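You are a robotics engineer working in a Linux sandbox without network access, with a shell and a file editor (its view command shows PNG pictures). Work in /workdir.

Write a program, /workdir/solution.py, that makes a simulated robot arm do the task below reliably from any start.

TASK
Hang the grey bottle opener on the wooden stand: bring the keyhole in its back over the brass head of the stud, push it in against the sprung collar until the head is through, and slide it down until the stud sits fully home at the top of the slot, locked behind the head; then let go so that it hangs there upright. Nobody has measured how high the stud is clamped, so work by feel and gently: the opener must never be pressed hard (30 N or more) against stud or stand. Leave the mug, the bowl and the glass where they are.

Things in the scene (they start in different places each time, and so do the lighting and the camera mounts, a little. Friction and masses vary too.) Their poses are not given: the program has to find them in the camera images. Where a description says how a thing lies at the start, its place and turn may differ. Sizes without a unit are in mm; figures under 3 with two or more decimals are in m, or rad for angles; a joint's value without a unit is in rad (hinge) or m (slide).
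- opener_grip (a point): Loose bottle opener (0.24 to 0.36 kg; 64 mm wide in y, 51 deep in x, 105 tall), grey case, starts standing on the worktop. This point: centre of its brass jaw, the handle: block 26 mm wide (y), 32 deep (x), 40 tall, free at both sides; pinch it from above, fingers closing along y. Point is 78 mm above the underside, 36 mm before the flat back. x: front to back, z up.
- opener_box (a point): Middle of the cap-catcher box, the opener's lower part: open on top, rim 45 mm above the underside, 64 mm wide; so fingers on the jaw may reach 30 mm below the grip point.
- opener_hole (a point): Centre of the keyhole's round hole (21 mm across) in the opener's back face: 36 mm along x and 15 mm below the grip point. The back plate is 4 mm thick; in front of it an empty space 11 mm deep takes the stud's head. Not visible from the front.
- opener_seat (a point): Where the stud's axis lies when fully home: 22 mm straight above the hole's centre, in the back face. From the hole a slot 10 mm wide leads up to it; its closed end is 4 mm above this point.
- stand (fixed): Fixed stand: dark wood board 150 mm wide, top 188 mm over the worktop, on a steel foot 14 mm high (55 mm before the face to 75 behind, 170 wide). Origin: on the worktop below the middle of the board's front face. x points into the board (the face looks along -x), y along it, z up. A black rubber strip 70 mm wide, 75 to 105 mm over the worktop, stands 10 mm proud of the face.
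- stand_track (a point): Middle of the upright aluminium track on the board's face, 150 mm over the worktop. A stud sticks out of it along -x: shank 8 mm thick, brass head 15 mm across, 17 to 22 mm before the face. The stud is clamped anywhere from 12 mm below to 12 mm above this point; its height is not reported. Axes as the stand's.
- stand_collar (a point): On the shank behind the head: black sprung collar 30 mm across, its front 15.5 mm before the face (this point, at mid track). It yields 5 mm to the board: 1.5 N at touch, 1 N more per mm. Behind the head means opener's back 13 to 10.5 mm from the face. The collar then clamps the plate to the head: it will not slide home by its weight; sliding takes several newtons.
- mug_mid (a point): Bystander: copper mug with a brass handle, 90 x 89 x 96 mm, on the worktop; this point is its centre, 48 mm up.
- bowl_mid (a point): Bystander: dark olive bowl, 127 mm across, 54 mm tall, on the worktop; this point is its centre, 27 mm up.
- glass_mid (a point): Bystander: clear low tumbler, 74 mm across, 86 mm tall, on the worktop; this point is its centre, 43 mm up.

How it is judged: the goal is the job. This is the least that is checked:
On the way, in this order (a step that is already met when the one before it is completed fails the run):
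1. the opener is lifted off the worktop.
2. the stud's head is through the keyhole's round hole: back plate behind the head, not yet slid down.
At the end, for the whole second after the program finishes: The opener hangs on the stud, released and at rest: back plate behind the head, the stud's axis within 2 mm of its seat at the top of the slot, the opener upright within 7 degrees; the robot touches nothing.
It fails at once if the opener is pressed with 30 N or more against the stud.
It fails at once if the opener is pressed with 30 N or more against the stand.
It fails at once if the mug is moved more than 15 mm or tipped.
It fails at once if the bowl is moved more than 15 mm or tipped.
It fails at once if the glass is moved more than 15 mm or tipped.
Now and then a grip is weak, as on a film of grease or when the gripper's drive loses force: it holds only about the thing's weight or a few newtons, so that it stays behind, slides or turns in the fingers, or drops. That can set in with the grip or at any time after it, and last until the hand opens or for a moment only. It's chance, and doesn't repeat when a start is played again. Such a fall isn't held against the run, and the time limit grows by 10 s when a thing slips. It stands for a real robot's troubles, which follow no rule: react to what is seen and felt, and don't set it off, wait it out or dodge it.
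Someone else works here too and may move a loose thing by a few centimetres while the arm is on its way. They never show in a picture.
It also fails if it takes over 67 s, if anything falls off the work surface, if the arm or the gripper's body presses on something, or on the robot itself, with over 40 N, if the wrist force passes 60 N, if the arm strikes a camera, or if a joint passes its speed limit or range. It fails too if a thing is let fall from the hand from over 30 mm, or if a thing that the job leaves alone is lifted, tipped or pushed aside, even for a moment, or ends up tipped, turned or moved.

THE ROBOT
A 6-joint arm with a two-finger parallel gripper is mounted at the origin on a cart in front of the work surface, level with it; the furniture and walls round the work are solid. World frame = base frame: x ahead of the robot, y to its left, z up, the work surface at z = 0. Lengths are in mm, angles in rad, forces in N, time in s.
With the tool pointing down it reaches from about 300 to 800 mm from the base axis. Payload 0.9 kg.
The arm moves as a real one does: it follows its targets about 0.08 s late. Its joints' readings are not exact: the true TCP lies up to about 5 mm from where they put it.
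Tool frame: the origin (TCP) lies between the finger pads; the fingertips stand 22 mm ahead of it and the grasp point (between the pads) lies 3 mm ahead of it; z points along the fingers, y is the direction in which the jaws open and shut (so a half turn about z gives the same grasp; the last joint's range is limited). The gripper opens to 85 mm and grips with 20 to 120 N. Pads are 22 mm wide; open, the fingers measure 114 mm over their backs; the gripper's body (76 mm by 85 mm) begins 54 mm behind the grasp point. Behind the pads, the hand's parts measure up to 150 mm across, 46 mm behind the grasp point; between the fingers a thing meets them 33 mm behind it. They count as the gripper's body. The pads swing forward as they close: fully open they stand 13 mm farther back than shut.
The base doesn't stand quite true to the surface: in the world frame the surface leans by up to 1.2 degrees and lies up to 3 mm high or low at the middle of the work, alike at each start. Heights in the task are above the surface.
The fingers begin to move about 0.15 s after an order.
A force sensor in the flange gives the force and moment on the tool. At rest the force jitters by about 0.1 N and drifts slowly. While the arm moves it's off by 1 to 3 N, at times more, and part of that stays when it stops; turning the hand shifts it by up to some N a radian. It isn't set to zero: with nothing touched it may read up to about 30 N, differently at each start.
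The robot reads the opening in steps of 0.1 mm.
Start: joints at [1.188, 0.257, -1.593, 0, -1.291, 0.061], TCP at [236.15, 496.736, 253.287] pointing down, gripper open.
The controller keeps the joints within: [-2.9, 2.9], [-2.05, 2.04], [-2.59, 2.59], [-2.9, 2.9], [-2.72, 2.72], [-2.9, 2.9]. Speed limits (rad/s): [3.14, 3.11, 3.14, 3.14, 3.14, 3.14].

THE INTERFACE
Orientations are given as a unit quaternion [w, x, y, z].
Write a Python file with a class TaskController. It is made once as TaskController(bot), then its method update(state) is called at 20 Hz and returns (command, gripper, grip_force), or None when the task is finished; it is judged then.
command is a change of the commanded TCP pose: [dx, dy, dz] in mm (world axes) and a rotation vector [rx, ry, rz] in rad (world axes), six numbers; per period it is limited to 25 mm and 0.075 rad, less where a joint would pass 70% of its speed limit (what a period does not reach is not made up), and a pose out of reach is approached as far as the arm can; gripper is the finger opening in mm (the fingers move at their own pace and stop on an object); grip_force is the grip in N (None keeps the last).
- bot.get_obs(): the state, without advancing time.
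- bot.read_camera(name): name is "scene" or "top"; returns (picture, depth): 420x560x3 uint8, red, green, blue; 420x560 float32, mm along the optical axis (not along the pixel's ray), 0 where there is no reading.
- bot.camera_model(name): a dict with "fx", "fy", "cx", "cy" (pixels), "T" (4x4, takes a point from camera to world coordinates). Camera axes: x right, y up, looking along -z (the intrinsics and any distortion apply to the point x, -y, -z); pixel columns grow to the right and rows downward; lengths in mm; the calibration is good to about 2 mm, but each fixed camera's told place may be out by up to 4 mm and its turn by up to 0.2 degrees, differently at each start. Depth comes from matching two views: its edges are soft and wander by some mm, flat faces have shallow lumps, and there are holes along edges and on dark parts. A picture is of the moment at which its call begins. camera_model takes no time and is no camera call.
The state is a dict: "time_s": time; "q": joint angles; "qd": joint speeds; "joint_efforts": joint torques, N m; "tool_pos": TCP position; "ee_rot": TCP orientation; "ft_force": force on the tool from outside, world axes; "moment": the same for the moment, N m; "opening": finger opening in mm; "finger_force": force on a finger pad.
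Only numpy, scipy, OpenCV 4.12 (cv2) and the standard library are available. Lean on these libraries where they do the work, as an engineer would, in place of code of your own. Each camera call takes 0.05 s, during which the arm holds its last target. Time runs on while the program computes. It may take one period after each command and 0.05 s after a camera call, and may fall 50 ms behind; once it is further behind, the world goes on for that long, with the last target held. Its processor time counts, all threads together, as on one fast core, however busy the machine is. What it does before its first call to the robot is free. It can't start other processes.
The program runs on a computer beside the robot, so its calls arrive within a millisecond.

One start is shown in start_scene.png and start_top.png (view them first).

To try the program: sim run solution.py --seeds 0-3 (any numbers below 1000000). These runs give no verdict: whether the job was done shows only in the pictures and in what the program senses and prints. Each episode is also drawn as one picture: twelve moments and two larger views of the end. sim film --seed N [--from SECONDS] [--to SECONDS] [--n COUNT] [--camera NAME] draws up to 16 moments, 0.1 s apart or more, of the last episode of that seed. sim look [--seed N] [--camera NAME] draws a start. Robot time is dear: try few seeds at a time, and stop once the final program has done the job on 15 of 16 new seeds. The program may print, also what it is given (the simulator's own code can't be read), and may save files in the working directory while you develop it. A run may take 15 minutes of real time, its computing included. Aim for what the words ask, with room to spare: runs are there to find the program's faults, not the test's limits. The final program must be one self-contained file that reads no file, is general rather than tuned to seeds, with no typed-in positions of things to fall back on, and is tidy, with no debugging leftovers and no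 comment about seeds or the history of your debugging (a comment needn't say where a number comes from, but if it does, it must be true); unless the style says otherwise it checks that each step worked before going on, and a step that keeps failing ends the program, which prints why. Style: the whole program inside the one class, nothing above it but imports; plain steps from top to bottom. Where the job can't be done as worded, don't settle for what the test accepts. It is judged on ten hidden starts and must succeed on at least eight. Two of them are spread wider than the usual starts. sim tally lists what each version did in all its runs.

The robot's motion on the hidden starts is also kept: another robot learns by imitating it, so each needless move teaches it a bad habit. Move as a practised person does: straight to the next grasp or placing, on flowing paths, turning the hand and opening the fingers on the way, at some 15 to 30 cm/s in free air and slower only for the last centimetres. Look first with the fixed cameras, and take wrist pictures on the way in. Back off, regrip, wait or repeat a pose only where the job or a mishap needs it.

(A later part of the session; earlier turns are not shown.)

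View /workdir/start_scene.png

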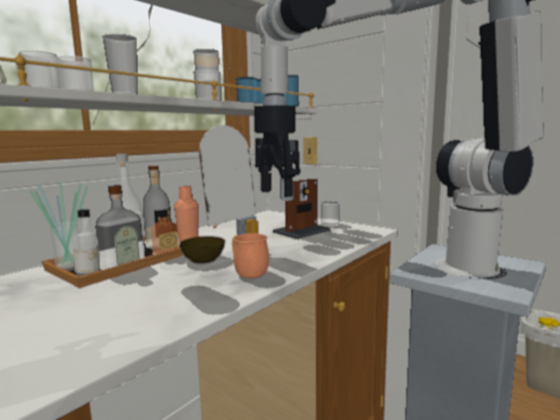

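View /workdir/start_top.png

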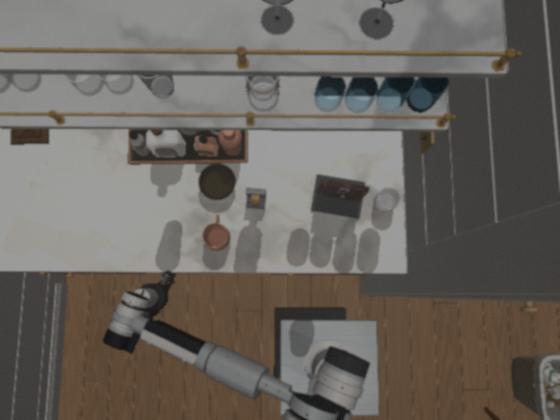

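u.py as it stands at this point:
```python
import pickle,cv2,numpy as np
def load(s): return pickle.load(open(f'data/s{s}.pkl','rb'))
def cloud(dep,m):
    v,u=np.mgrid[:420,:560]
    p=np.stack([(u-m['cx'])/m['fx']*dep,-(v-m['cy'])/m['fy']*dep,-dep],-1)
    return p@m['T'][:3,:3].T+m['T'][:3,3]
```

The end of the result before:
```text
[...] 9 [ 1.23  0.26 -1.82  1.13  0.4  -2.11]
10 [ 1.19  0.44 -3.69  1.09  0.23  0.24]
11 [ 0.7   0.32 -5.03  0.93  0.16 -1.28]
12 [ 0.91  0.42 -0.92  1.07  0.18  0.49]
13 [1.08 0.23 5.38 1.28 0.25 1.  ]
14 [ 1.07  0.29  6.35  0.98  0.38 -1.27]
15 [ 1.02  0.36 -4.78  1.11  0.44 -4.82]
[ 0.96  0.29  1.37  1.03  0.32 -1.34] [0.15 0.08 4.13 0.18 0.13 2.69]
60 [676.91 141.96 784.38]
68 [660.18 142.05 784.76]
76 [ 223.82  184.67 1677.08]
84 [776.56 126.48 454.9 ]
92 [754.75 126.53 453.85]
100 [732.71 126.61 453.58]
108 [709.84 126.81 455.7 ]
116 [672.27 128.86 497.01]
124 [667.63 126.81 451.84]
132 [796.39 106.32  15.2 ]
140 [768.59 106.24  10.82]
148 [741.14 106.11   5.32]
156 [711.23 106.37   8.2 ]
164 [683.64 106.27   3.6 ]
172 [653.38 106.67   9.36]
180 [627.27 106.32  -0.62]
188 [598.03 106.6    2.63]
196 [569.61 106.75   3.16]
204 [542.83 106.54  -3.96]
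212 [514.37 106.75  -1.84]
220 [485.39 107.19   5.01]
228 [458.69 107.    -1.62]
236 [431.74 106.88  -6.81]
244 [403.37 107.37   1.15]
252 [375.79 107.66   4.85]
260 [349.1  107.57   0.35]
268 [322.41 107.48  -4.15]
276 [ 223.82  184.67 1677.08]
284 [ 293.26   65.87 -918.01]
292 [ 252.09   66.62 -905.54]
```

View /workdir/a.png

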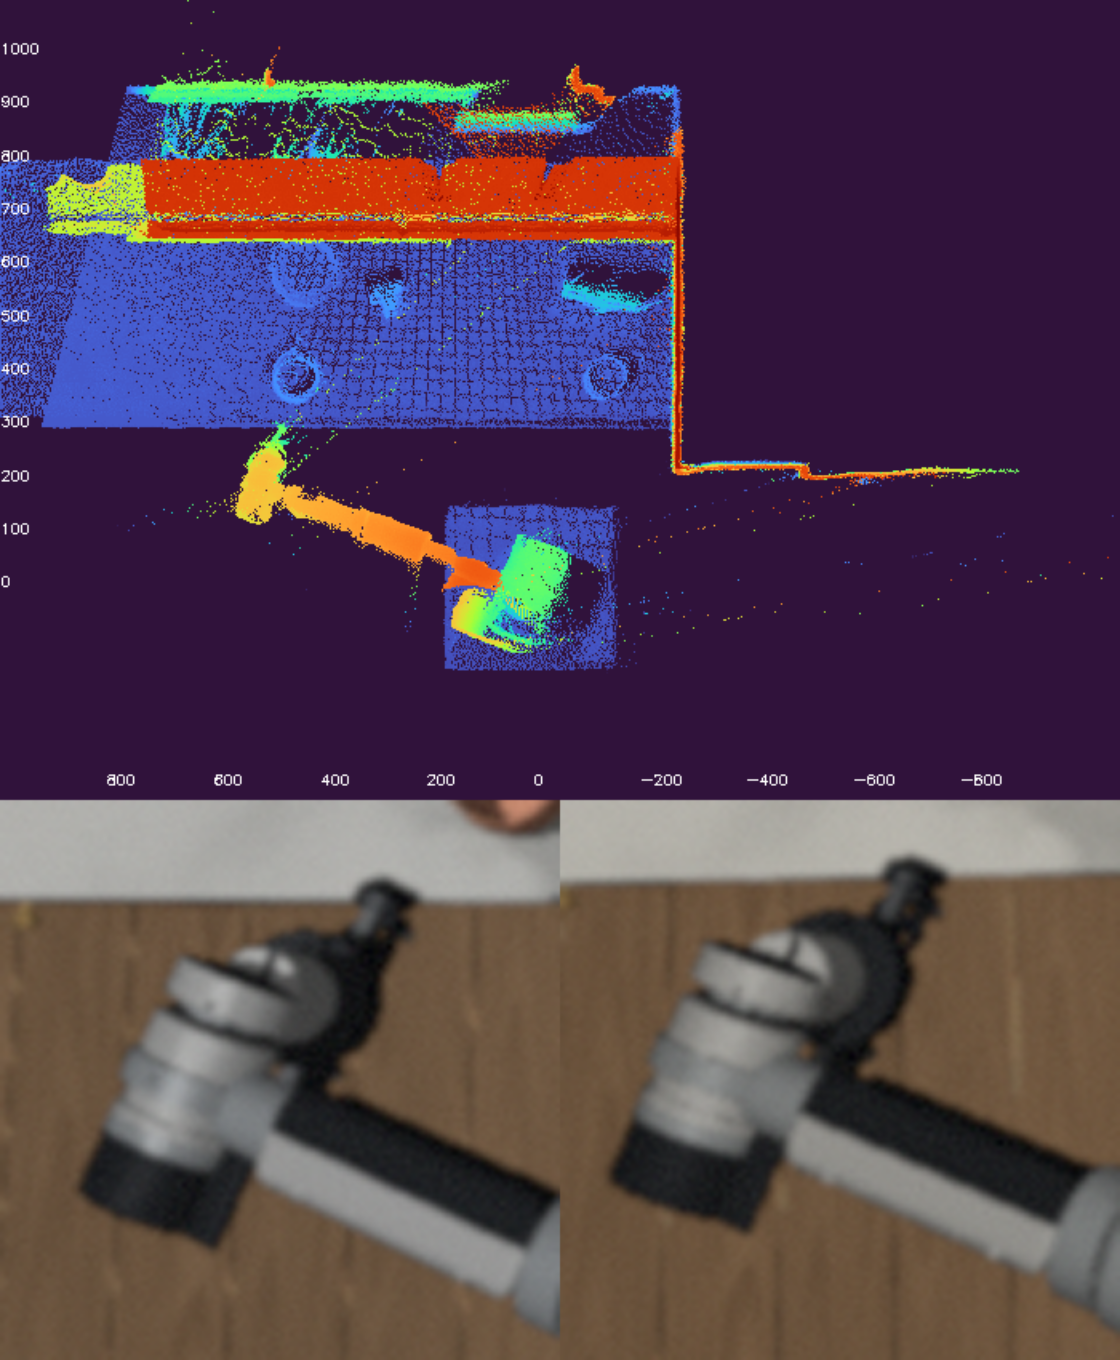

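```bash
cd /workdir; python3 - <<'E'
from u import *
from scipy.spatial.transform import Rotation as Ro
T=[]
for s,c,(u,v) in[(0,'top',(253,201)),(6,'top',(244,221)),(11,'top',(219,256)),(12,'top',(221,243)),(1,'scene',(312,227)),(6,'scene',(270,241)),(11,'scene',(269,250)),(12,'scene',(262,251)),(0,'scene',(262,166)),(1,'scene',(268,166)),(3,'scene',(277,172)),(12,'scene',(270,172))]:
    im=np.mean([x[0] for x in load(s)[c]],0).astype('u1')
    T.append(cv2.resize(im[v-26:v+26,u-26:u+26,::-1],None,fx=9,fy=9,interpolation=cv2.INTER_CUBIC))
cv2.imwrite('a.png',np.vstack([np.hstack(T[i:i+4]) for i in(0,4,8)]))
E
```

View /workdir/a.png

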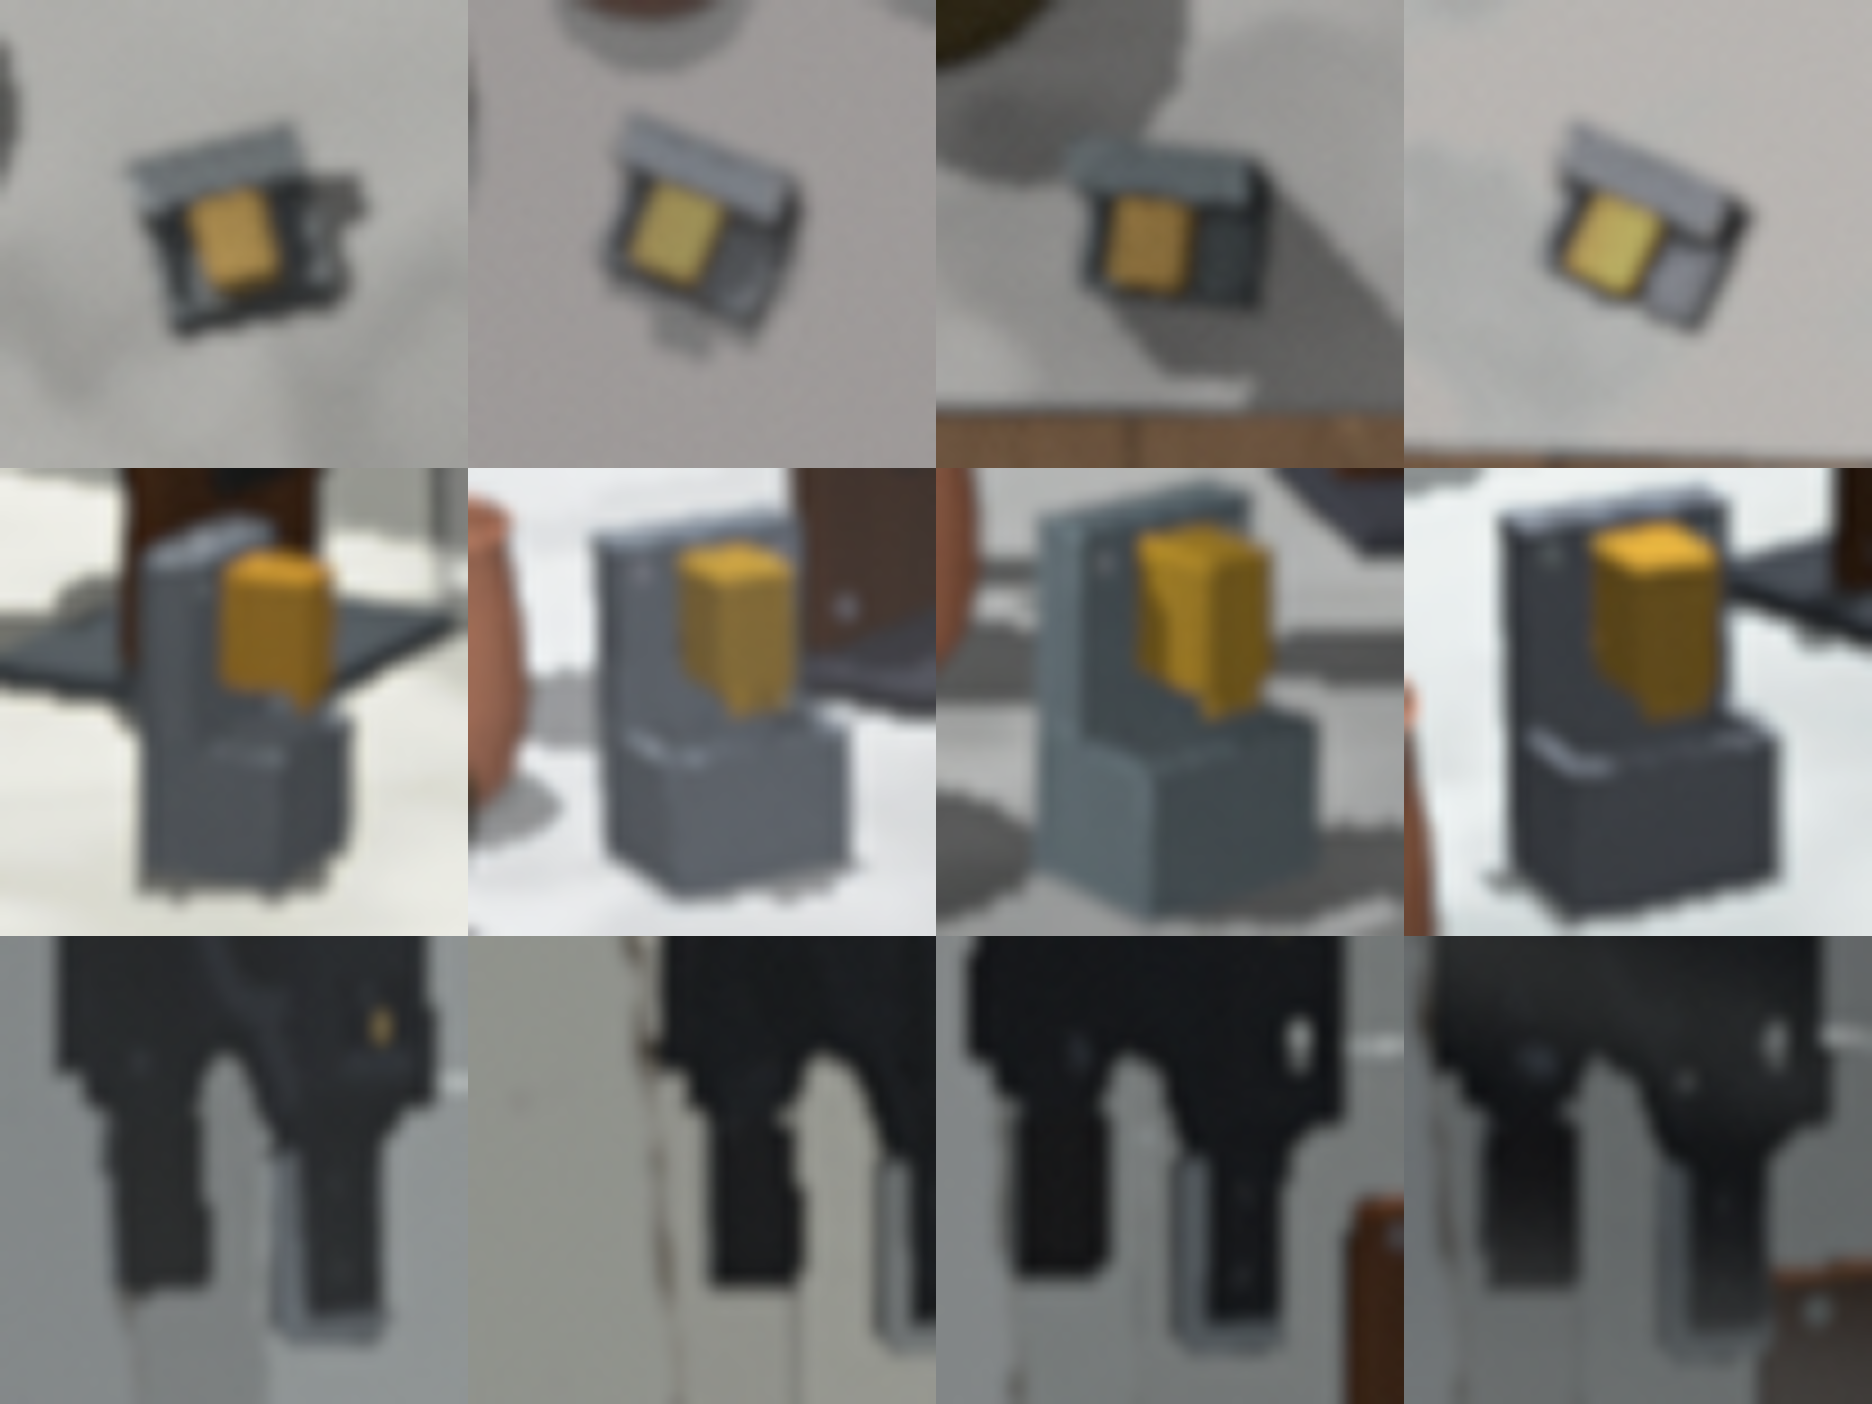

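```bash
cd /workdir; cat > per.py <<'E'
import itertools
import cv2
import numpy as np
from scipy.spatial.transform import Rotation

class Per:
    OPENER = [((20, -32, -78), (36, 32, 27)), ((-15, -32, -78), (20, 32, -33)), ((-16, -13, -20), (20, 13, 20))]
    STAND = [((0, -75, 14), (20, 75, 188)), ((-55, -85, 0), (75, 85, 14))]

    def picture(self, name):
        colour, depth = self.bot.read_camera(name)
        return colour, depth, self.cameras[name]

    @staticmethod
    def project(cam, points):
        p = (points - cam['T'][:3, 3]) @ cam['T'][:3, :3]
        return np.stack([cam['cx'] - cam['fx'] * p[..., 0] / p[..., 2], cam['cy'] + cam['fy'] * p[..., 1] / p[..., 2]], -1)

    @staticmethod
    def rays(cam, u, v):
        return np.stack([(u - cam['cx']) / cam['fx'], (cam['cy'] - v) / cam['fy'], -np.ones_like(u)], -1) @ cam['T'][:3, :3].T

    @staticmethod
    def outline(boxes, eye, spacing=4.0):
        points, tangents = [], []
        for low, high in boxes:
            for axis in range(3):
                along = np.arange(low[axis] + spacing, high[axis] - spacing / 2, spacing)
                others = [k for k in range(3) if k != axis]
                for corner in itertools.product(*[(low[k], high[k]) for k in others]):
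                    edge = np.empty((len(along), 3))
                    edge[:, axis], edge[:, others] = along, corner
                    points.append(edge)
                    tangents.append(np.tile(np.eye(3)[axis], (len(along), 1)))
        points, tangents = np.vstack(points), np.vstack(tangents)
        sight = eye - points
        sight /= np.linalg.norm(sight, axis=1, keepdims=True)
        seen = np.ones(len(points), bool)
        for low, high in boxes:
            a, b = (np.array(low) - points) / sight, (np.array(high) - points) / sight
            seen &= np.maximum(a, b).min(1) < np.maximum(np.minimum(a, b).max(1), 0) + 0.5
        return points[seen], tangents[seen]

    def fit(self, pic, boxes, pos, rot, moves, dbg=None):
        """moves: rows of (dx,dy,dz,rx,ry,rz) search half-range"""
        colour, _, cam = pic
        moves = np.array(moves, float)
        image = colour.astype(np.float32)
        offsets = np.arange(-12, 12.01, 0.125)
        for span in (1.0, 0.3):
            points, tangents = self.outline(boxes, rot.T @ (cam['T'][:3, 3] - pos))
            arms = points @ rot.T
            px = self.project(cam, pos + arms)
            normal = (self.project(cam, pos + arms + tangents @ rot.T) - px)[:, ::-1] * (1, -1)
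            weight = np.linalg.norm(normal, axis=1)
            normal /= weight[:, None]
            gain = np.array([((self.project(cam, pos + arms + 0.01 * (m[:3] + np.cross(m[3:], arms))) - px) * normal).sum(1) * 100 for m in moves])
            grid = (px[:, None] + offsets[:, None] * normal[:, None]).astype(np.float32)
            profile = cv2.remap(image, grid, None, cv2.INTER_CUBIC, borderMode=cv2.BORDER_REPLICATE)
            strength = np.zeros(grid.shape[:2], np.float32)
            strength[:, 4:-4] = np.linalg.norm(profile[:, 8:] - profile[:, :-8], axis=2)
            strength = np.sqrt(strength + 4) - 2
            strength *= (weight / weight.sum())[:, None]
            best = np.zeros(len(moves))
            n = {1: 33, 2: 17, 3: 9, 4: 7}[len(moves)]
            lattice = np.array(list(itertools.product(np.linspace(-1, 1, n), repeat=len(moves))))
            for scale in (span, span / 3):
                trial = best + scale * lattice
                index = np.clip(np.rint((trial @ gain + 12) * 8).astype(int), 0, len(offsets) - 1)
                score = strength[np.arange(len(px)), index].sum(1)
                best = trial[score.argmax()]
            move = best @ moves
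            pos, rot = pos + move[:3], Rotation.from_rotvec(move[3:]).as_matrix() @ rot
        if dbg is not None: dbg.append(self.project(cam, pos + points @ rot.T))
        return pos, rot, score.max()
E
cat > t1.py <<'E'
from u import *; from per import *; import time
np.set_printoptions(precision=1,suppress=True,linewidth=170)
p=Per(); T=[]
n=np.array([-np.radians(1),-np.radians(.3),1]);n/=np.linalg.norm(n)
def upright(yaw):
    x=np.array([np.cos(yaw),np.sin(yaw),0]);y=np.cross(n,x);y/=np.linalg.norm(y);return np.c_[np.cross(y,n),y,n]
def show(pic,px,r=34):
    c=px.mean(0).astype(int);k=240/r/2*2
    im=cv2.resize(pic[0][c[1]-r:c[1]+r,c[0]-r:c[0]+r,::-1],(480,480),interpolation=cv2.INTER_CUBIC)
    for q in px: cv2.circle(im,tuple(((q-c+r+.5)*480/2/r).astype(int)),1,(0,255,0),-1)
    T.append(im)
yawof=lambda R:np.degrees(np.arctan2(R[1,0],R[0,0]))
for s in range(16):
    d=load(s); top=(*d['top'][0],d['top_m']); sc=(*d['scene'][0],d['scene_m'])
    P=cloud(top[1],top[2]); H=(P-[500,100,0])@n
    ok=(top[1]>0)&(P[...,0]>280)&(P[...,0]<680)&(P[...,1]>-220)
    hsv=cv2.cvtColor(top[0],cv2.COLOR_RGB2HSV)
    m=ok&(H>70)&(H<125)&(hsv[...,0]>=15)&(hsv[...,0]<=35)&(hsv[...,1]>80)&(hsv[...,2]>70)
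    k,l,st,ce=cv2.connectedComponentsWithStats(m.astype('u1'));i=1+st[1:,4].argmax()
    ar=sorted(st[1:,4])[::-1][:3]
    r=p.rays(top[2],*ce[i]);eye=top[2]['T'][:3,3];J=eye+r*(98-(eye-[500,100,0])@n)/(r@n)
    m=ok&(H>80)&(H<125)&(np.linalg.norm(P[...,:2]-J[:2],axis=2)<50)
    v=P[m].mean(0)-J;y0=np.arctan2(v[1],v[0]);R=upright(y0)
    dbg=[];t=time.time()
    O,RO,q=p.fit(top,p.OPENER,J-20*n,R,[[*R[:,0]*5,0,0,0],[*R[:,1]*5,0,0,0],[0,0,0,*n*.3]],dbg);t=time.time()-t
    def scf(boxes,pos,R):
        ray=pos-sc[2]['T'][:3,3];h=np.cross(ray,n);h/=np.linalg.norm(h)
        a,b,q=p.fit(sc,boxes,pos,R,[[*h*14,0,0,0],[*n*10,0,0,0],[0,0,0,*n*.06]],dbg)
        return np.array([(a-pos)@h,(a-pos)@n,yawof(b)-yawof(R),q])
    m=ok&(H>165)&(H<210)
    k,l,st,ce=cv2.connectedComponentsWithStats(m.astype('u1'));i=1+st[1:,4].argmax()
    Q=P[l==i];c=Q.mean(0);ax=np.linalg.svd(Q[:,:2]-c[:2],full_matrices=False)[2][1];ax*=np.sign(ax@c[:2]);y1=np.arctan2(ax[1],ax[0]);R=upright(y1)
    S0=c-n*((c-[500,100,0])@n)-8*R[:,0]
    S,RS,q2=p.fit(top,p.STAND,S0,R,[[*R[:,0]*12,0,0,0],[*R[:,1]*12,0,0,0],[0,0,0,*n*.1]],dbg)
    print(s,ar,O,np.array([np.degrees(y0),yawof(RO),q]),scf(p.OPENER,O,RO),'|',S,S-S0,np.array([np.degrees(y1),yawof(RS),q2]),scf(p.STAND,S,RS),round(t,3))
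    if s in(0,6,11,13):
        show(top,dbg[0],20);show(sc,dbg[2],26);show(top,dbg[1],38);show(sc,dbg[3],38)
cv2.imwrite('a.png',np.vstack([np.hstack(T[i:i+4]) for i in range(0,16,4)]))
E
python3 t1.py
```

View /workdir/a.png

```text
0 [np.int32(72), np.int32(1)] [529.6 263.5  79.4] [19.1 19.1  3.9] [ 3.8 -3.3 -1.9  3.1] | [ 543.5 -129.6   -0.4] [ 2.  -0.4  0. ] [-12.7 -12.9   4.7] [ 9.3 -4.4  2.8  5. ] 0.008
1 [np.int32(73), np.int32(2), np.int32(1)] [403.5 155.6  76.6] [10.1 12.   3.9] [-2.3 -3.   5.2  3.4] | [560.4 -31.7   0.4] [-0.1 -3.1 -0. ] [8.6 9.1 4.5] [-0.4 -2.8  3.2  4.3] 0.009
2 [np.int32(68), np.int32(3), np.int32(2)] [464.1 128.4  77.5] [-0.5  1.9  4.6] [ 2.3 -5.8  0.5  4. ] | [537.9 -90.1  -0.3] [ 0.9 -3.9 -0. ] [-8.  -8.5  4.9] [-3.8 -8.6 -2.7  5.1] 0.009
3 [np.int32(72), np.int32(4), np.int32(1)] [506.8 142.3  78.4] [-7.6 -4.7  4.7] [-7.   1.1 -0.6  4.3] | [578.3 -82.3   0.4] [ 2.2 -2.6  0. ] [3.9 4.  5. ] [-4.3  1.7  3.1  4.6] 0.007
4 [np.int32(55), np.int32(2), np.int32(1)] [404.6 190.2  76.8] [16.2 18.4  4.4] [-5.8  1.7  4.1  4.1] | [623.3 -10.8   1.6] [2.6 0.6 0. ] [-27.3 -25.8   5.5] [-6.6  1.7  0.4  4.1] 0.008
5 [np.int32(72), np.int32(6), np.int32(1)] [434.  295.8  77.9] [-0.7  6.4  5.1] [-7.3  0.8  5.   4.1] | [528.3 -53.4  -0.3] [0.1 0.7 0. ] [-11.1  -9.6   5.2] [-4.7  2.3  4.4  5.3] 0.009
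6 [np.int32(66), np.int32(1)] [444.  282.5  78. ] [-26.  -20.    3.7] [-7.   1.7 -5.4  4.2] | [543.8  58.1   0.5] [ 2.3 -0.1  0. ] [3.8 3.9 4.1] [-2.3  3.   3.4  4.1] 0.01
7 [np.int32(83), np.int32(5), np.int32(1)] [543.5 354.5  80.1] [-9.4 -7.7  4.5] [-3.6 -5.1  4.8  2.8] | [489.7 -64.9  -1. ] [ 2.3 -1.9  0. ] [-12.3 -13.3   4.9] [ 7.  -3.9  3.8  4.9] 0.01
8 [np.int32(77), np.int32(6), np.int32(3)] [431.2 233.2  77.5] [-10.2 -11.6   4.9] [-5.8  2.8 -4.3  4. ] | [506.9 -36.   -0.6] [ 1.8 -5.3  0. ] [-8.7 -8.4  5.4] [-2.3  3.9  3.8  4.9] 0.01
9 [np.int32(65), np.int32(3), np.int32(1)] [512.8 294.   79.3] [ 1.2 -1.3  4.6] [ 2.7 -3.3  3.4  3.3] | [555.5 -13.1   0.4] [-0.2 -2.1 -0. ] [10.   9.3  4.6] [ 6.6 -2.2  3.9  5. ] 0.01
10 [np.int32(58), np.int32(3)] [515.1 182.3  78.7] [15.9 15.5  4.1] [1.2 2.2 3.5 3.6] | [ 611.9 -100.     0.9] [0.6 2.4 0. ] [-31.2 -31.1   5.5] [ 2.2  0.6 -0.1  5.3] 0.01
11 [np.int32(65)] [351.1 366.9  76.8] [ 6.  -2.6  3.4] [-5.  -0.6 -3.5  3. ] | [518.1   7.3  -0.2] [-1.4 -2.2 -0. ] [-32.9 -32.1   4.6] [-7.  -0.8  1.8  5. ] 0.01
12 [np.int32(63), np.int32(1), np.int32(1)] [376.1 358.3  77.2] [-17.5 -22.8   4.7] [ 0.8  0.8 -5.6  5.4] | [457.7  81.   -0.8] [0.2 1.6 0. ] [-8.3 -9.3  5.3] [5.1 2.  4.2 4.9] 0.009
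13 [np.int32(76), np.int32(3), np.int32(1)] [458.6 390.5  78.8] [-16.6 -11.4   4.1] [ 2.   0.5 -3.6  3.9] | [597.5  54.6   1.5] [ 2.3 -2.8  0. ] [-27.6 -26.6   4.4] [ 3.8  1.2 -0.4  5.2] 0.009
14 [np.int32(87), np.int32(4)] [516.5 137.4  78.5] [ 9.1 12.3  4.1] [-2.3  1.3  5.4  3.4] | [597.6 -96.1   0.7] [ 2.7 -1.8  0. ] [11.6 10.8  5. ] [-0.   0.2  1.6  4. ] 0.01
15 [np.int32(61), np.int32(2)] [474.8 165.2  77.9] [ 5.5 13.7  4.1] [ 4.3 -2.2  4.3  4.2] | [559.3 -13.8   0.4] [0.9 4.9 0. ] [-10.3 -11.9   4.6] [ 1.2 -3.7 -2.2  4.4] 0.009
```

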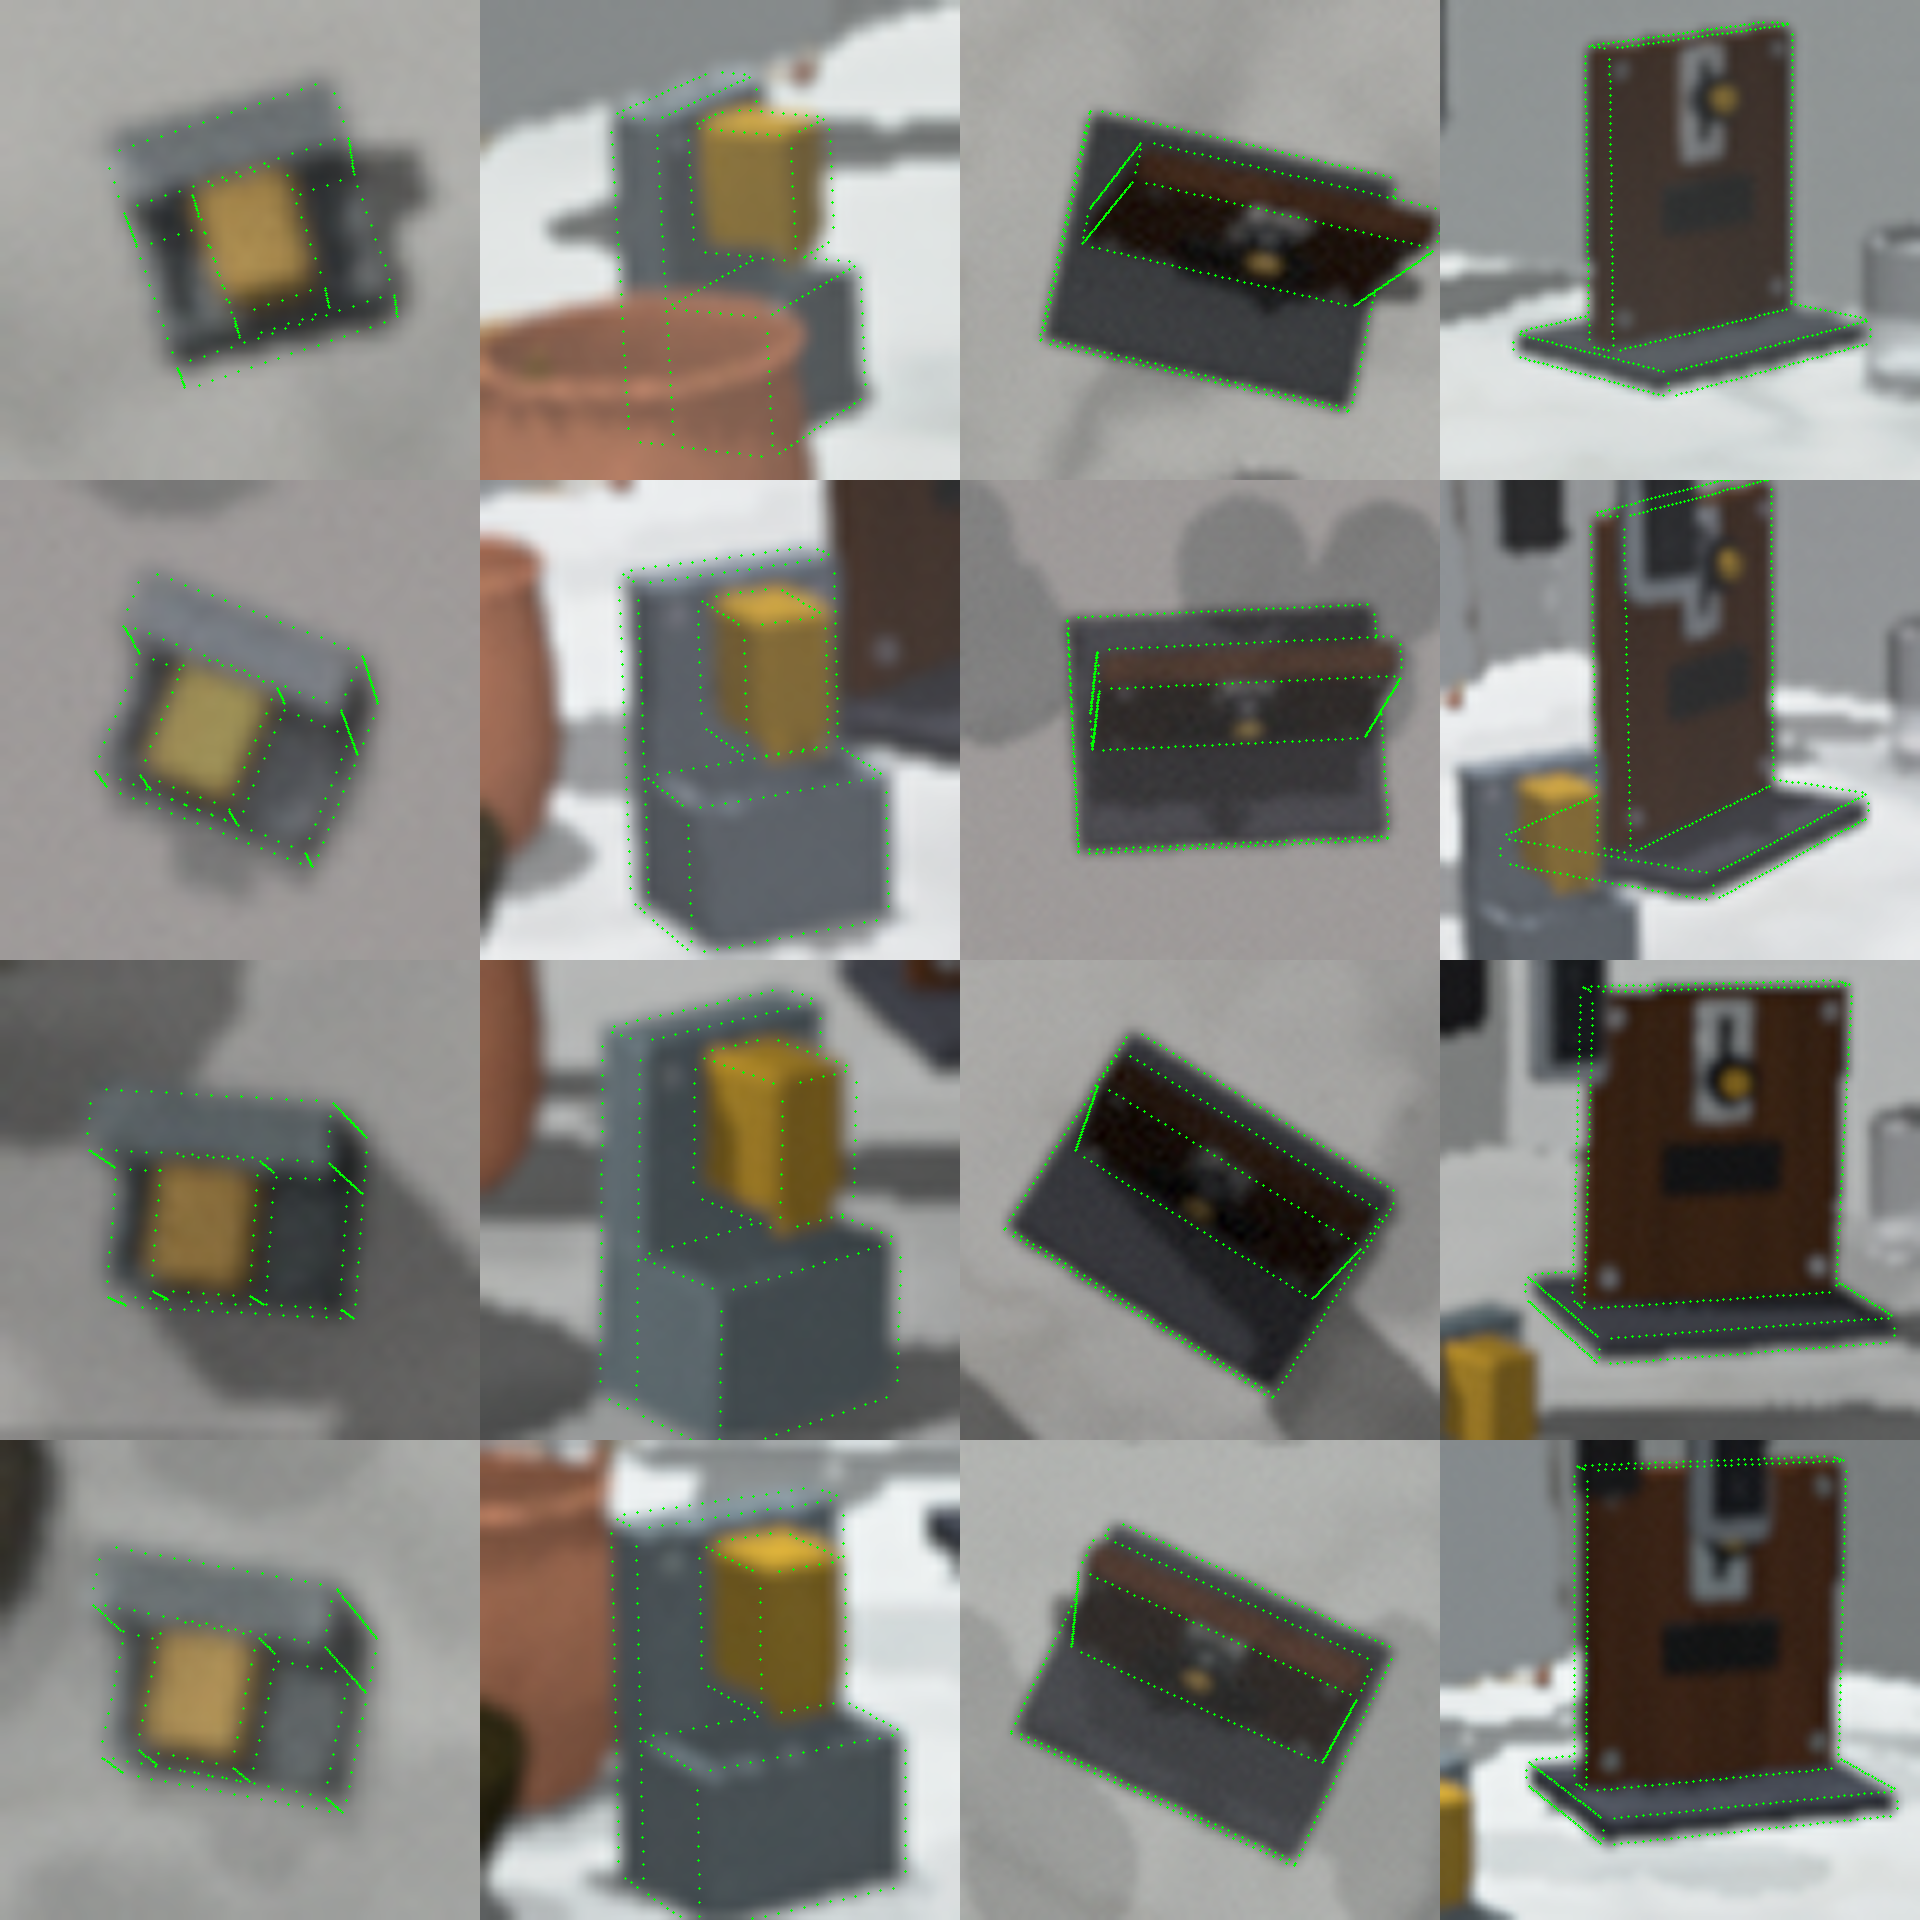

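```bash
cd /workdir; cat > t2.py <<'E'
from u import *; from per import *; import time,sys
np.set_printoptions(precision=1,suppress=True,linewidth=170)
p=Per()
n=np.array([-np.radians(1),-np.radians(.3),1]);n/=np.linalg.norm(n)
def upright(yaw):
    x=np.array([np.cos(yaw),np.sin(yaw),0]);y=np.cross(n,x);y/=np.linalg.norm(y);return np.c_[np.cross(y,n),y,n]
yawof=lambda R:np.degrees(np.arctan2(R[1,0],R[0,0]))
D=[]
G=float(sys.argv[1])
for s in range(16):
    d=load(s); top=(*d['top'][0],d['top_m']); sc=(*d['scene'][0],d['scene_m'])
    P=cloud(top[1],top[2]); H=(P-[500,100,0])@n
    ok=(top[1]>0)&(P[...,0]>280)&(P[...,0]<680)&(P[...,1]>-220)
    hsv=cv2.cvtColor(top[0],cv2.COLOR_RGB2HSV)
    m=ok&(H>70)&(H<125)&(hsv[...,0]>=15)&(hsv[...,0]<=35)&(hsv[...,1]>80)&(hsv[...,2]>70)
    k,l,st,ce=cv2.connectedComponentsWithStats(m.astype('u1'));i=1+st[1:,4].argmax()
    r=p.rays(top[2],*ce[i]);eye=top[2]['T'][:3,3];J=eye+r*(98-(eye-[500,100,0])@n)/(r@n)
    m=ok&(H>80)&(H<125)&(np.linalg.norm(P[...,:2]-J[:2],axis=2)<50)
    v=P[m].mean(0)-J;y0=np.arctan2(v[1],v[0]);RO=upright(y0)
    m=ok&(H>165)&(H<210)
    k,l,st,ce=cv2.connectedComponentsWithStats(m.astype('u1'));i=1+st[1:,4].argmax()
    Q=P[l==i];c=Q.mean(0);ax=np.linalg.svd(Q[:,:2]-c[:2],full_matrices=False)[2][1];ax*=np.sign(ax@c[:2]);y1=np.arctan2(ax[1],ax[0]);R=upright(y1)
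    S0=c-n*((c-[500,100,0])@n)-8*R[:,0]
    g=lambda pic:(((pic[0]/255.)**G*255).astype('f4'),*pic[1:])
    D.append((g(top),g(sc),J-20*n,RO,S0,R))
def one(top,sc,boxes,O,R,sp,ys):
    O2,R,q=p.fit(top,boxes,O,R,[[*R[:,0]*sp,0,0,0],[*R[:,1]*sp,0,0,0],[0,0,0,*n*ys]])
    h=np.cross(O-sc[2]['T'][:3,3],n);h/=np.linalg.norm(h)
    a,b,q2=p.fit(sc,boxes,O2,R,[[*h*14,0,0,0],[*n*10,0,0,0]])
    return np.array([(a-O2)@h,(a-O2)@n,q,q2,*((O2-O)@R)[:2],yawof(R)])
def ob(w): c,bf,bw,bt,jf,jb,jw,jt,jl,tp=w; return [((c,-bw,-78),(36,bw,tp)),((bf,-bw,-78),(c,bw,bt)),((jf,-jw,jl),(jb,jw,jt))]
def sb(w): t,bw,tp=w; return [((0,-bw,14),(t,bw,tp)),((-55,-85,0),(75,85,14))]
fo=lambda w:np.array([one(d[0],d[1],ob(w),d[2],d[3],5,.3) for d in D])
fs=lambda w:np.array([one(d[0],d[1],sb(w),d[4],d[5],12,.1) for d in D])
W=[]
for f,w in((fo,[18,-15,32,-33,-16,17,13,20,-20,27]),(fs,[20,75,188])):
    w=np.array(w,float);W.append(f(w))
    for i in range(len(w)):
        print(i,w[i],(np.array([f(w+np.eye(len(w))[i]*e)[:,2:4].mean(0)*100 for e in(-3,-2,-1,0,1,2,3)])).T.round().astype(int).tolist())
print(np.c_[W[0],W[1],(W[0]-W[1])[:,:2]]); print((W[0]-W[1])[:,:2].mean(0),(W[0]-W[1])[:,:2].std(0))
E
OMP_NUM_THREADS=1 python3 t2.py 1 > o1 & OMP_NUM_THREADS=1 python3 t2.py 2.2 >o2; wait; cat o1 o2
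```

```text
0 18.0 [[429, 432, 433, 434, 432, 430, 425], [378, 381, 380, 379, 377, 377, 374]]
1 -15.0 [[434, 436, 436, 434, 431, 433, 430], [364, 370, 374, 379, 381, 383, 384]]
2 32.0 [[424, 428, 434, 434, 435, 429, 424], [379, 384, 383, 379, 371, 365, 363]]
3 -33.0 [[439, 436, 435, 434, 433, 431, 430], [385, 383, 382, 379, 379, 378, 379]]
4 -16.0 [[433, 432, 430, 434, 434, 434, 435], [371, 372, 374, 379, 381, 382, 383]]
5 17.0 [[428, 432, 433, 434, 434, 436, 436], [379, 379, 379, 379, 378, 379, 379]]
6 13.0 [[428, 431, 433, 434, 431, 426, 420], [382, 383, 383, 379, 375, 368, 362]]
7 20.0 [[432, 433, 434, 434, 435, 435, 435], [371, 373, 376, 379, 381, 381, 377]]
8 -20.0 [[434, 434, 434, 434, 434, 434, 433], [375, 377, 379, 379, 380, 381, 382]]
9 27.0 [[433, 433, 434, 434, 434, 434, 434], [379, 380, 381, 379, 375, 373, 370]]
0 20.0 [[495, 495, 492, 489, 484, 480, 475], [464, 458, 451, 444, 438, 433, 426]]
1 75.0 [[491, 492, 490, 489, 485, 483, 479], [465, 460, 452, 444, 438, 439, 439]]
2 188.0 [[489, 489, 489, 489, 487, 487, 486], [443, 444, 445, 444, 439, 434, 428]]
[[  6.4  -3.9   4.1   3.3  -0.9  -2.2  14.8   9.5  -4.2   4.7   4.8   2.    0.  -12.9  -3.    0.2]
 [ -2.3  -3.1   3.9   3.5  -2.5  -0.2  12.    0.4  -2.8   4.5   3.8  -0.6  -3.    9.1  -2.7  -0.3]
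 [  1.9  -5.6   4.7   4.2  -3.8  -2.4   2.8  -4.3  -8.5   4.9   4.8   1.4  -3.7  -8.5   6.2   2.9]
 [ -6.6   1.1   4.7   4.2  -2.7  -0.7  -5.1  -3.4   1.8   5.    4.3   2.   -2.7   4.   -3.2  -0.7]
 [ -5.8   1.8   4.4   4.2  -3.3  -2.9  19.   -7.4   1.9   5.5   4.    2.    1.6 -25.8   1.6  -0. ]
 [ -7.2   0.8   5.2   4.   -2.    0.1   6.  -11.5   1.    5.2   4.8   0.    0.7  -9.6   4.3  -0.2]
 [ -4.3   1.5   3.7   3.9  -0.9  -4.  -16.1  -1.9   2.6   4.1   3.5   2.3  -0.3   3.9  -2.4  -1.1]
 [  0.8  -8.7   4.5   2.9  -2.1  -2.7 -10.7   0.8  -4.4   4.9   4.4   2.7  -1.4 -13.3   0.1  -4.3]
 [ -7.2   3.1   4.9   4.   -1.5  -2.  -12.9  -3.    3.4   5.4   4.4   2.6  -5.   -8.4  -4.2  -0.2]
 [  4.4  -3.8   4.7   3.4   0.6   1.1  -0.7   6.5  -3.7   4.6   4.3  -0.6  -2.    9.3  -2.2  -0.1]
 [  1.5   1.7   4.2   3.7  -4.8   1.2  15.5   1.9   0.5   5.5   5.3  -0.7   2.4 -31.1  -0.5   1.3]
 [ -5.2  -0.1   3.4   3.1  -2.5   2.2  -2.6  -8.1  -1.1   4.6   5.   -0.   -2.6 -32.1   2.9   1. ]
 [  4.3   0.7   4.8   4.9  -1.8  -1.5 -22.8  -2.    1.6   5.3   4.4  -0.    1.6  -9.3   6.3  -0.9]
 [  2.6  -0.2   4.2   3.8  -1.3  -1.  -11.4   3.2   1.4   4.4   5.1   3.3  -1.5 -26.6  -0.6  -1.6]
 [ -2.9   0.8   4.1   3.4  -2.7   0.3  11.9   0.1  -0.4   5.    3.8   2.3  -2.3  10.8  -3.    1.2]
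 [  4.9  -1.8   4.2   4.2  -3.2  -0.1  14.1   1.6  -4.    4.6   4.3  -0.1   5.  -11.9   3.3   2.2]]
[ 0.2 -0. ] [3.4 1.6]
0 18.0 [[371, 374, 375, 375, 375, 374, 371], [400, 403, 394, 394, 394, 393, 391]]
1 -15.0 [[383, 383, 379, 375, 373, 373, 367], [383, 389, 394, 394, 396, 394, 391]]
2 32.0 [[355, 362, 370, 375, 379, 379, 376], [377, 388, 395, 394, 389, 381, 375]]
3 -33.0 [[379, 378, 377, 375, 375, 374, 373], [397, 397, 396, 394, 395, 395, 396]]
4 -16.0 [[379, 377, 375, 375, 376, 377, 380], [385, 388, 392, 394, 396, 396, 397]]
5 17.0 [[372, 374, 376, 375, 375, 375, 375], [397, 396, 395, 394, 393, 400, 400]]
6 13.0 [[377, 378, 377, 375, 369, 365, 357], [399, 400, 398, 394, 390, 385, 377]]
7 20.0 [[374, 375, 375, 375, 376, 377, 377], [382, 386, 391, 394, 396, 397, 391]]
8 -20.0 [[377, 377, 376, 375, 376, 376, 376], [393, 394, 395, 394, 394, 395, 396]]
9 27.0 [[374, 374, 375, 375, 376, 377, 377], [384, 390, 395, 394, 393, 390, 387]]
0 20.0 [[402, 403, 403, 403, 400, 398, 395], [429, 425, 419, 413, 406, 399, 392]]
1 75.0 [[400, 403, 402, 403, 401, 401, 398], [425, 425, 419, 413, 403, 395, 390]]
2 188.0 [[401, 402, 403, 403, 402, 402, 402], [404, 408, 411, 413, 411, 409, 405]]
[[  6.8  -3.4   3.4   3.5  -0.9  -1.2  14.3   9.5  -4.2   3.8   4.6   1.6   0.4 -12.9  -2.6   0.8]
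 [ -2.2  -3.1   2.9   3.2  -2.8  -0.2  11.1  -0.2  -2.5   3.4   3.7  -1.   -2.6   9.6  -1.9  -0.6]
 [  1.5  -6.5   3.8   4.1  -3.6  -2.7   2.3   2.4  -6.8   3.9   4.5   1.   -2.7  -8.3  -0.9   0.3]
 [ -6.2   1.5   4.2   4.6  -3.   -0.9  -4.3  -3.4   2.2   4.2   3.7   1.7  -2.    3.9  -2.9  -0.7]
 [ -5.9   1.5   4.2   4.4  -3.6  -2.7  18.2  -6.8   1.3   4.5   3.9   1.5   1.6 -25.4   0.9   0.2]
 [ -7.2   0.9   4.7   4.4  -2.1   0.3   6.3  -4.6   1.7   4.5   4.3  -0.3   1.   -9.7  -2.6  -0.8]
 [ -4.9   1.5   3.    4.2  -1.2  -4.3 -16.6  -1.9   2.2   3.2   3.6   2.    0.3   4.   -3.   -0.7]
 [  2.2  -4.3   3.5   2.7  -1.3  -1.8  -5.2   5.7  -3.9   3.9   4.2   2.3  -1.3 -13.4  -3.5  -0.4]
 [ -6.6   2.7   4.5   4.3  -1.5  -1.5 -11.6  -3.1   3.9   4.8   4.4   2.   -4.4  -8.1  -3.4  -1.1]
 [  4.3  -3.4   3.9   3.7   0.3   0.3   0.2   7.1  -2.9   3.5   4.1  -0.7  -1.    9.6  -2.8  -0.5]
 [  0.4   1.1   3.9   4.2  -4.8   0.8  15.5   1.9   0.5   4.8   5.1  -0.7   2.3 -31.1  -1.5   0.7]
 [ -5.2  -0.1   2.3   2.7  -2.5   2.2  -2.6  -6.2   0.1   3.3   4.4  -0.4  -1.  -31.9   0.9  -0.2]
 [  2.6   0.7   4.6   5.2  -1.9  -3.4 -21.3   3.9   1.9   4.5   4.   -0.3   0.7  -9.3  -1.3  -1.2]
 [  2.6   0.    3.6   4.   -1.2  -0.8 -11.    1.9   1.1   3.7   4.5   3.   -1.6 -26.8   0.7  -1.1]
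 [ -2.6   0.8   3.5   3.8  -2.7   0.5  11.9  -0.2   0.2   4.2   3.6   2.   -1.3  10.8  -2.4   0.5]
 [  3.6  -2.6   3.9   4.3  -2.9  -0.8  14.1   4.2  -2.9   4.2   3.6  -0.5   5.1 -11.8  -0.6   0.3]]
[-1.7 -0.3] [1.5 0.6]
```

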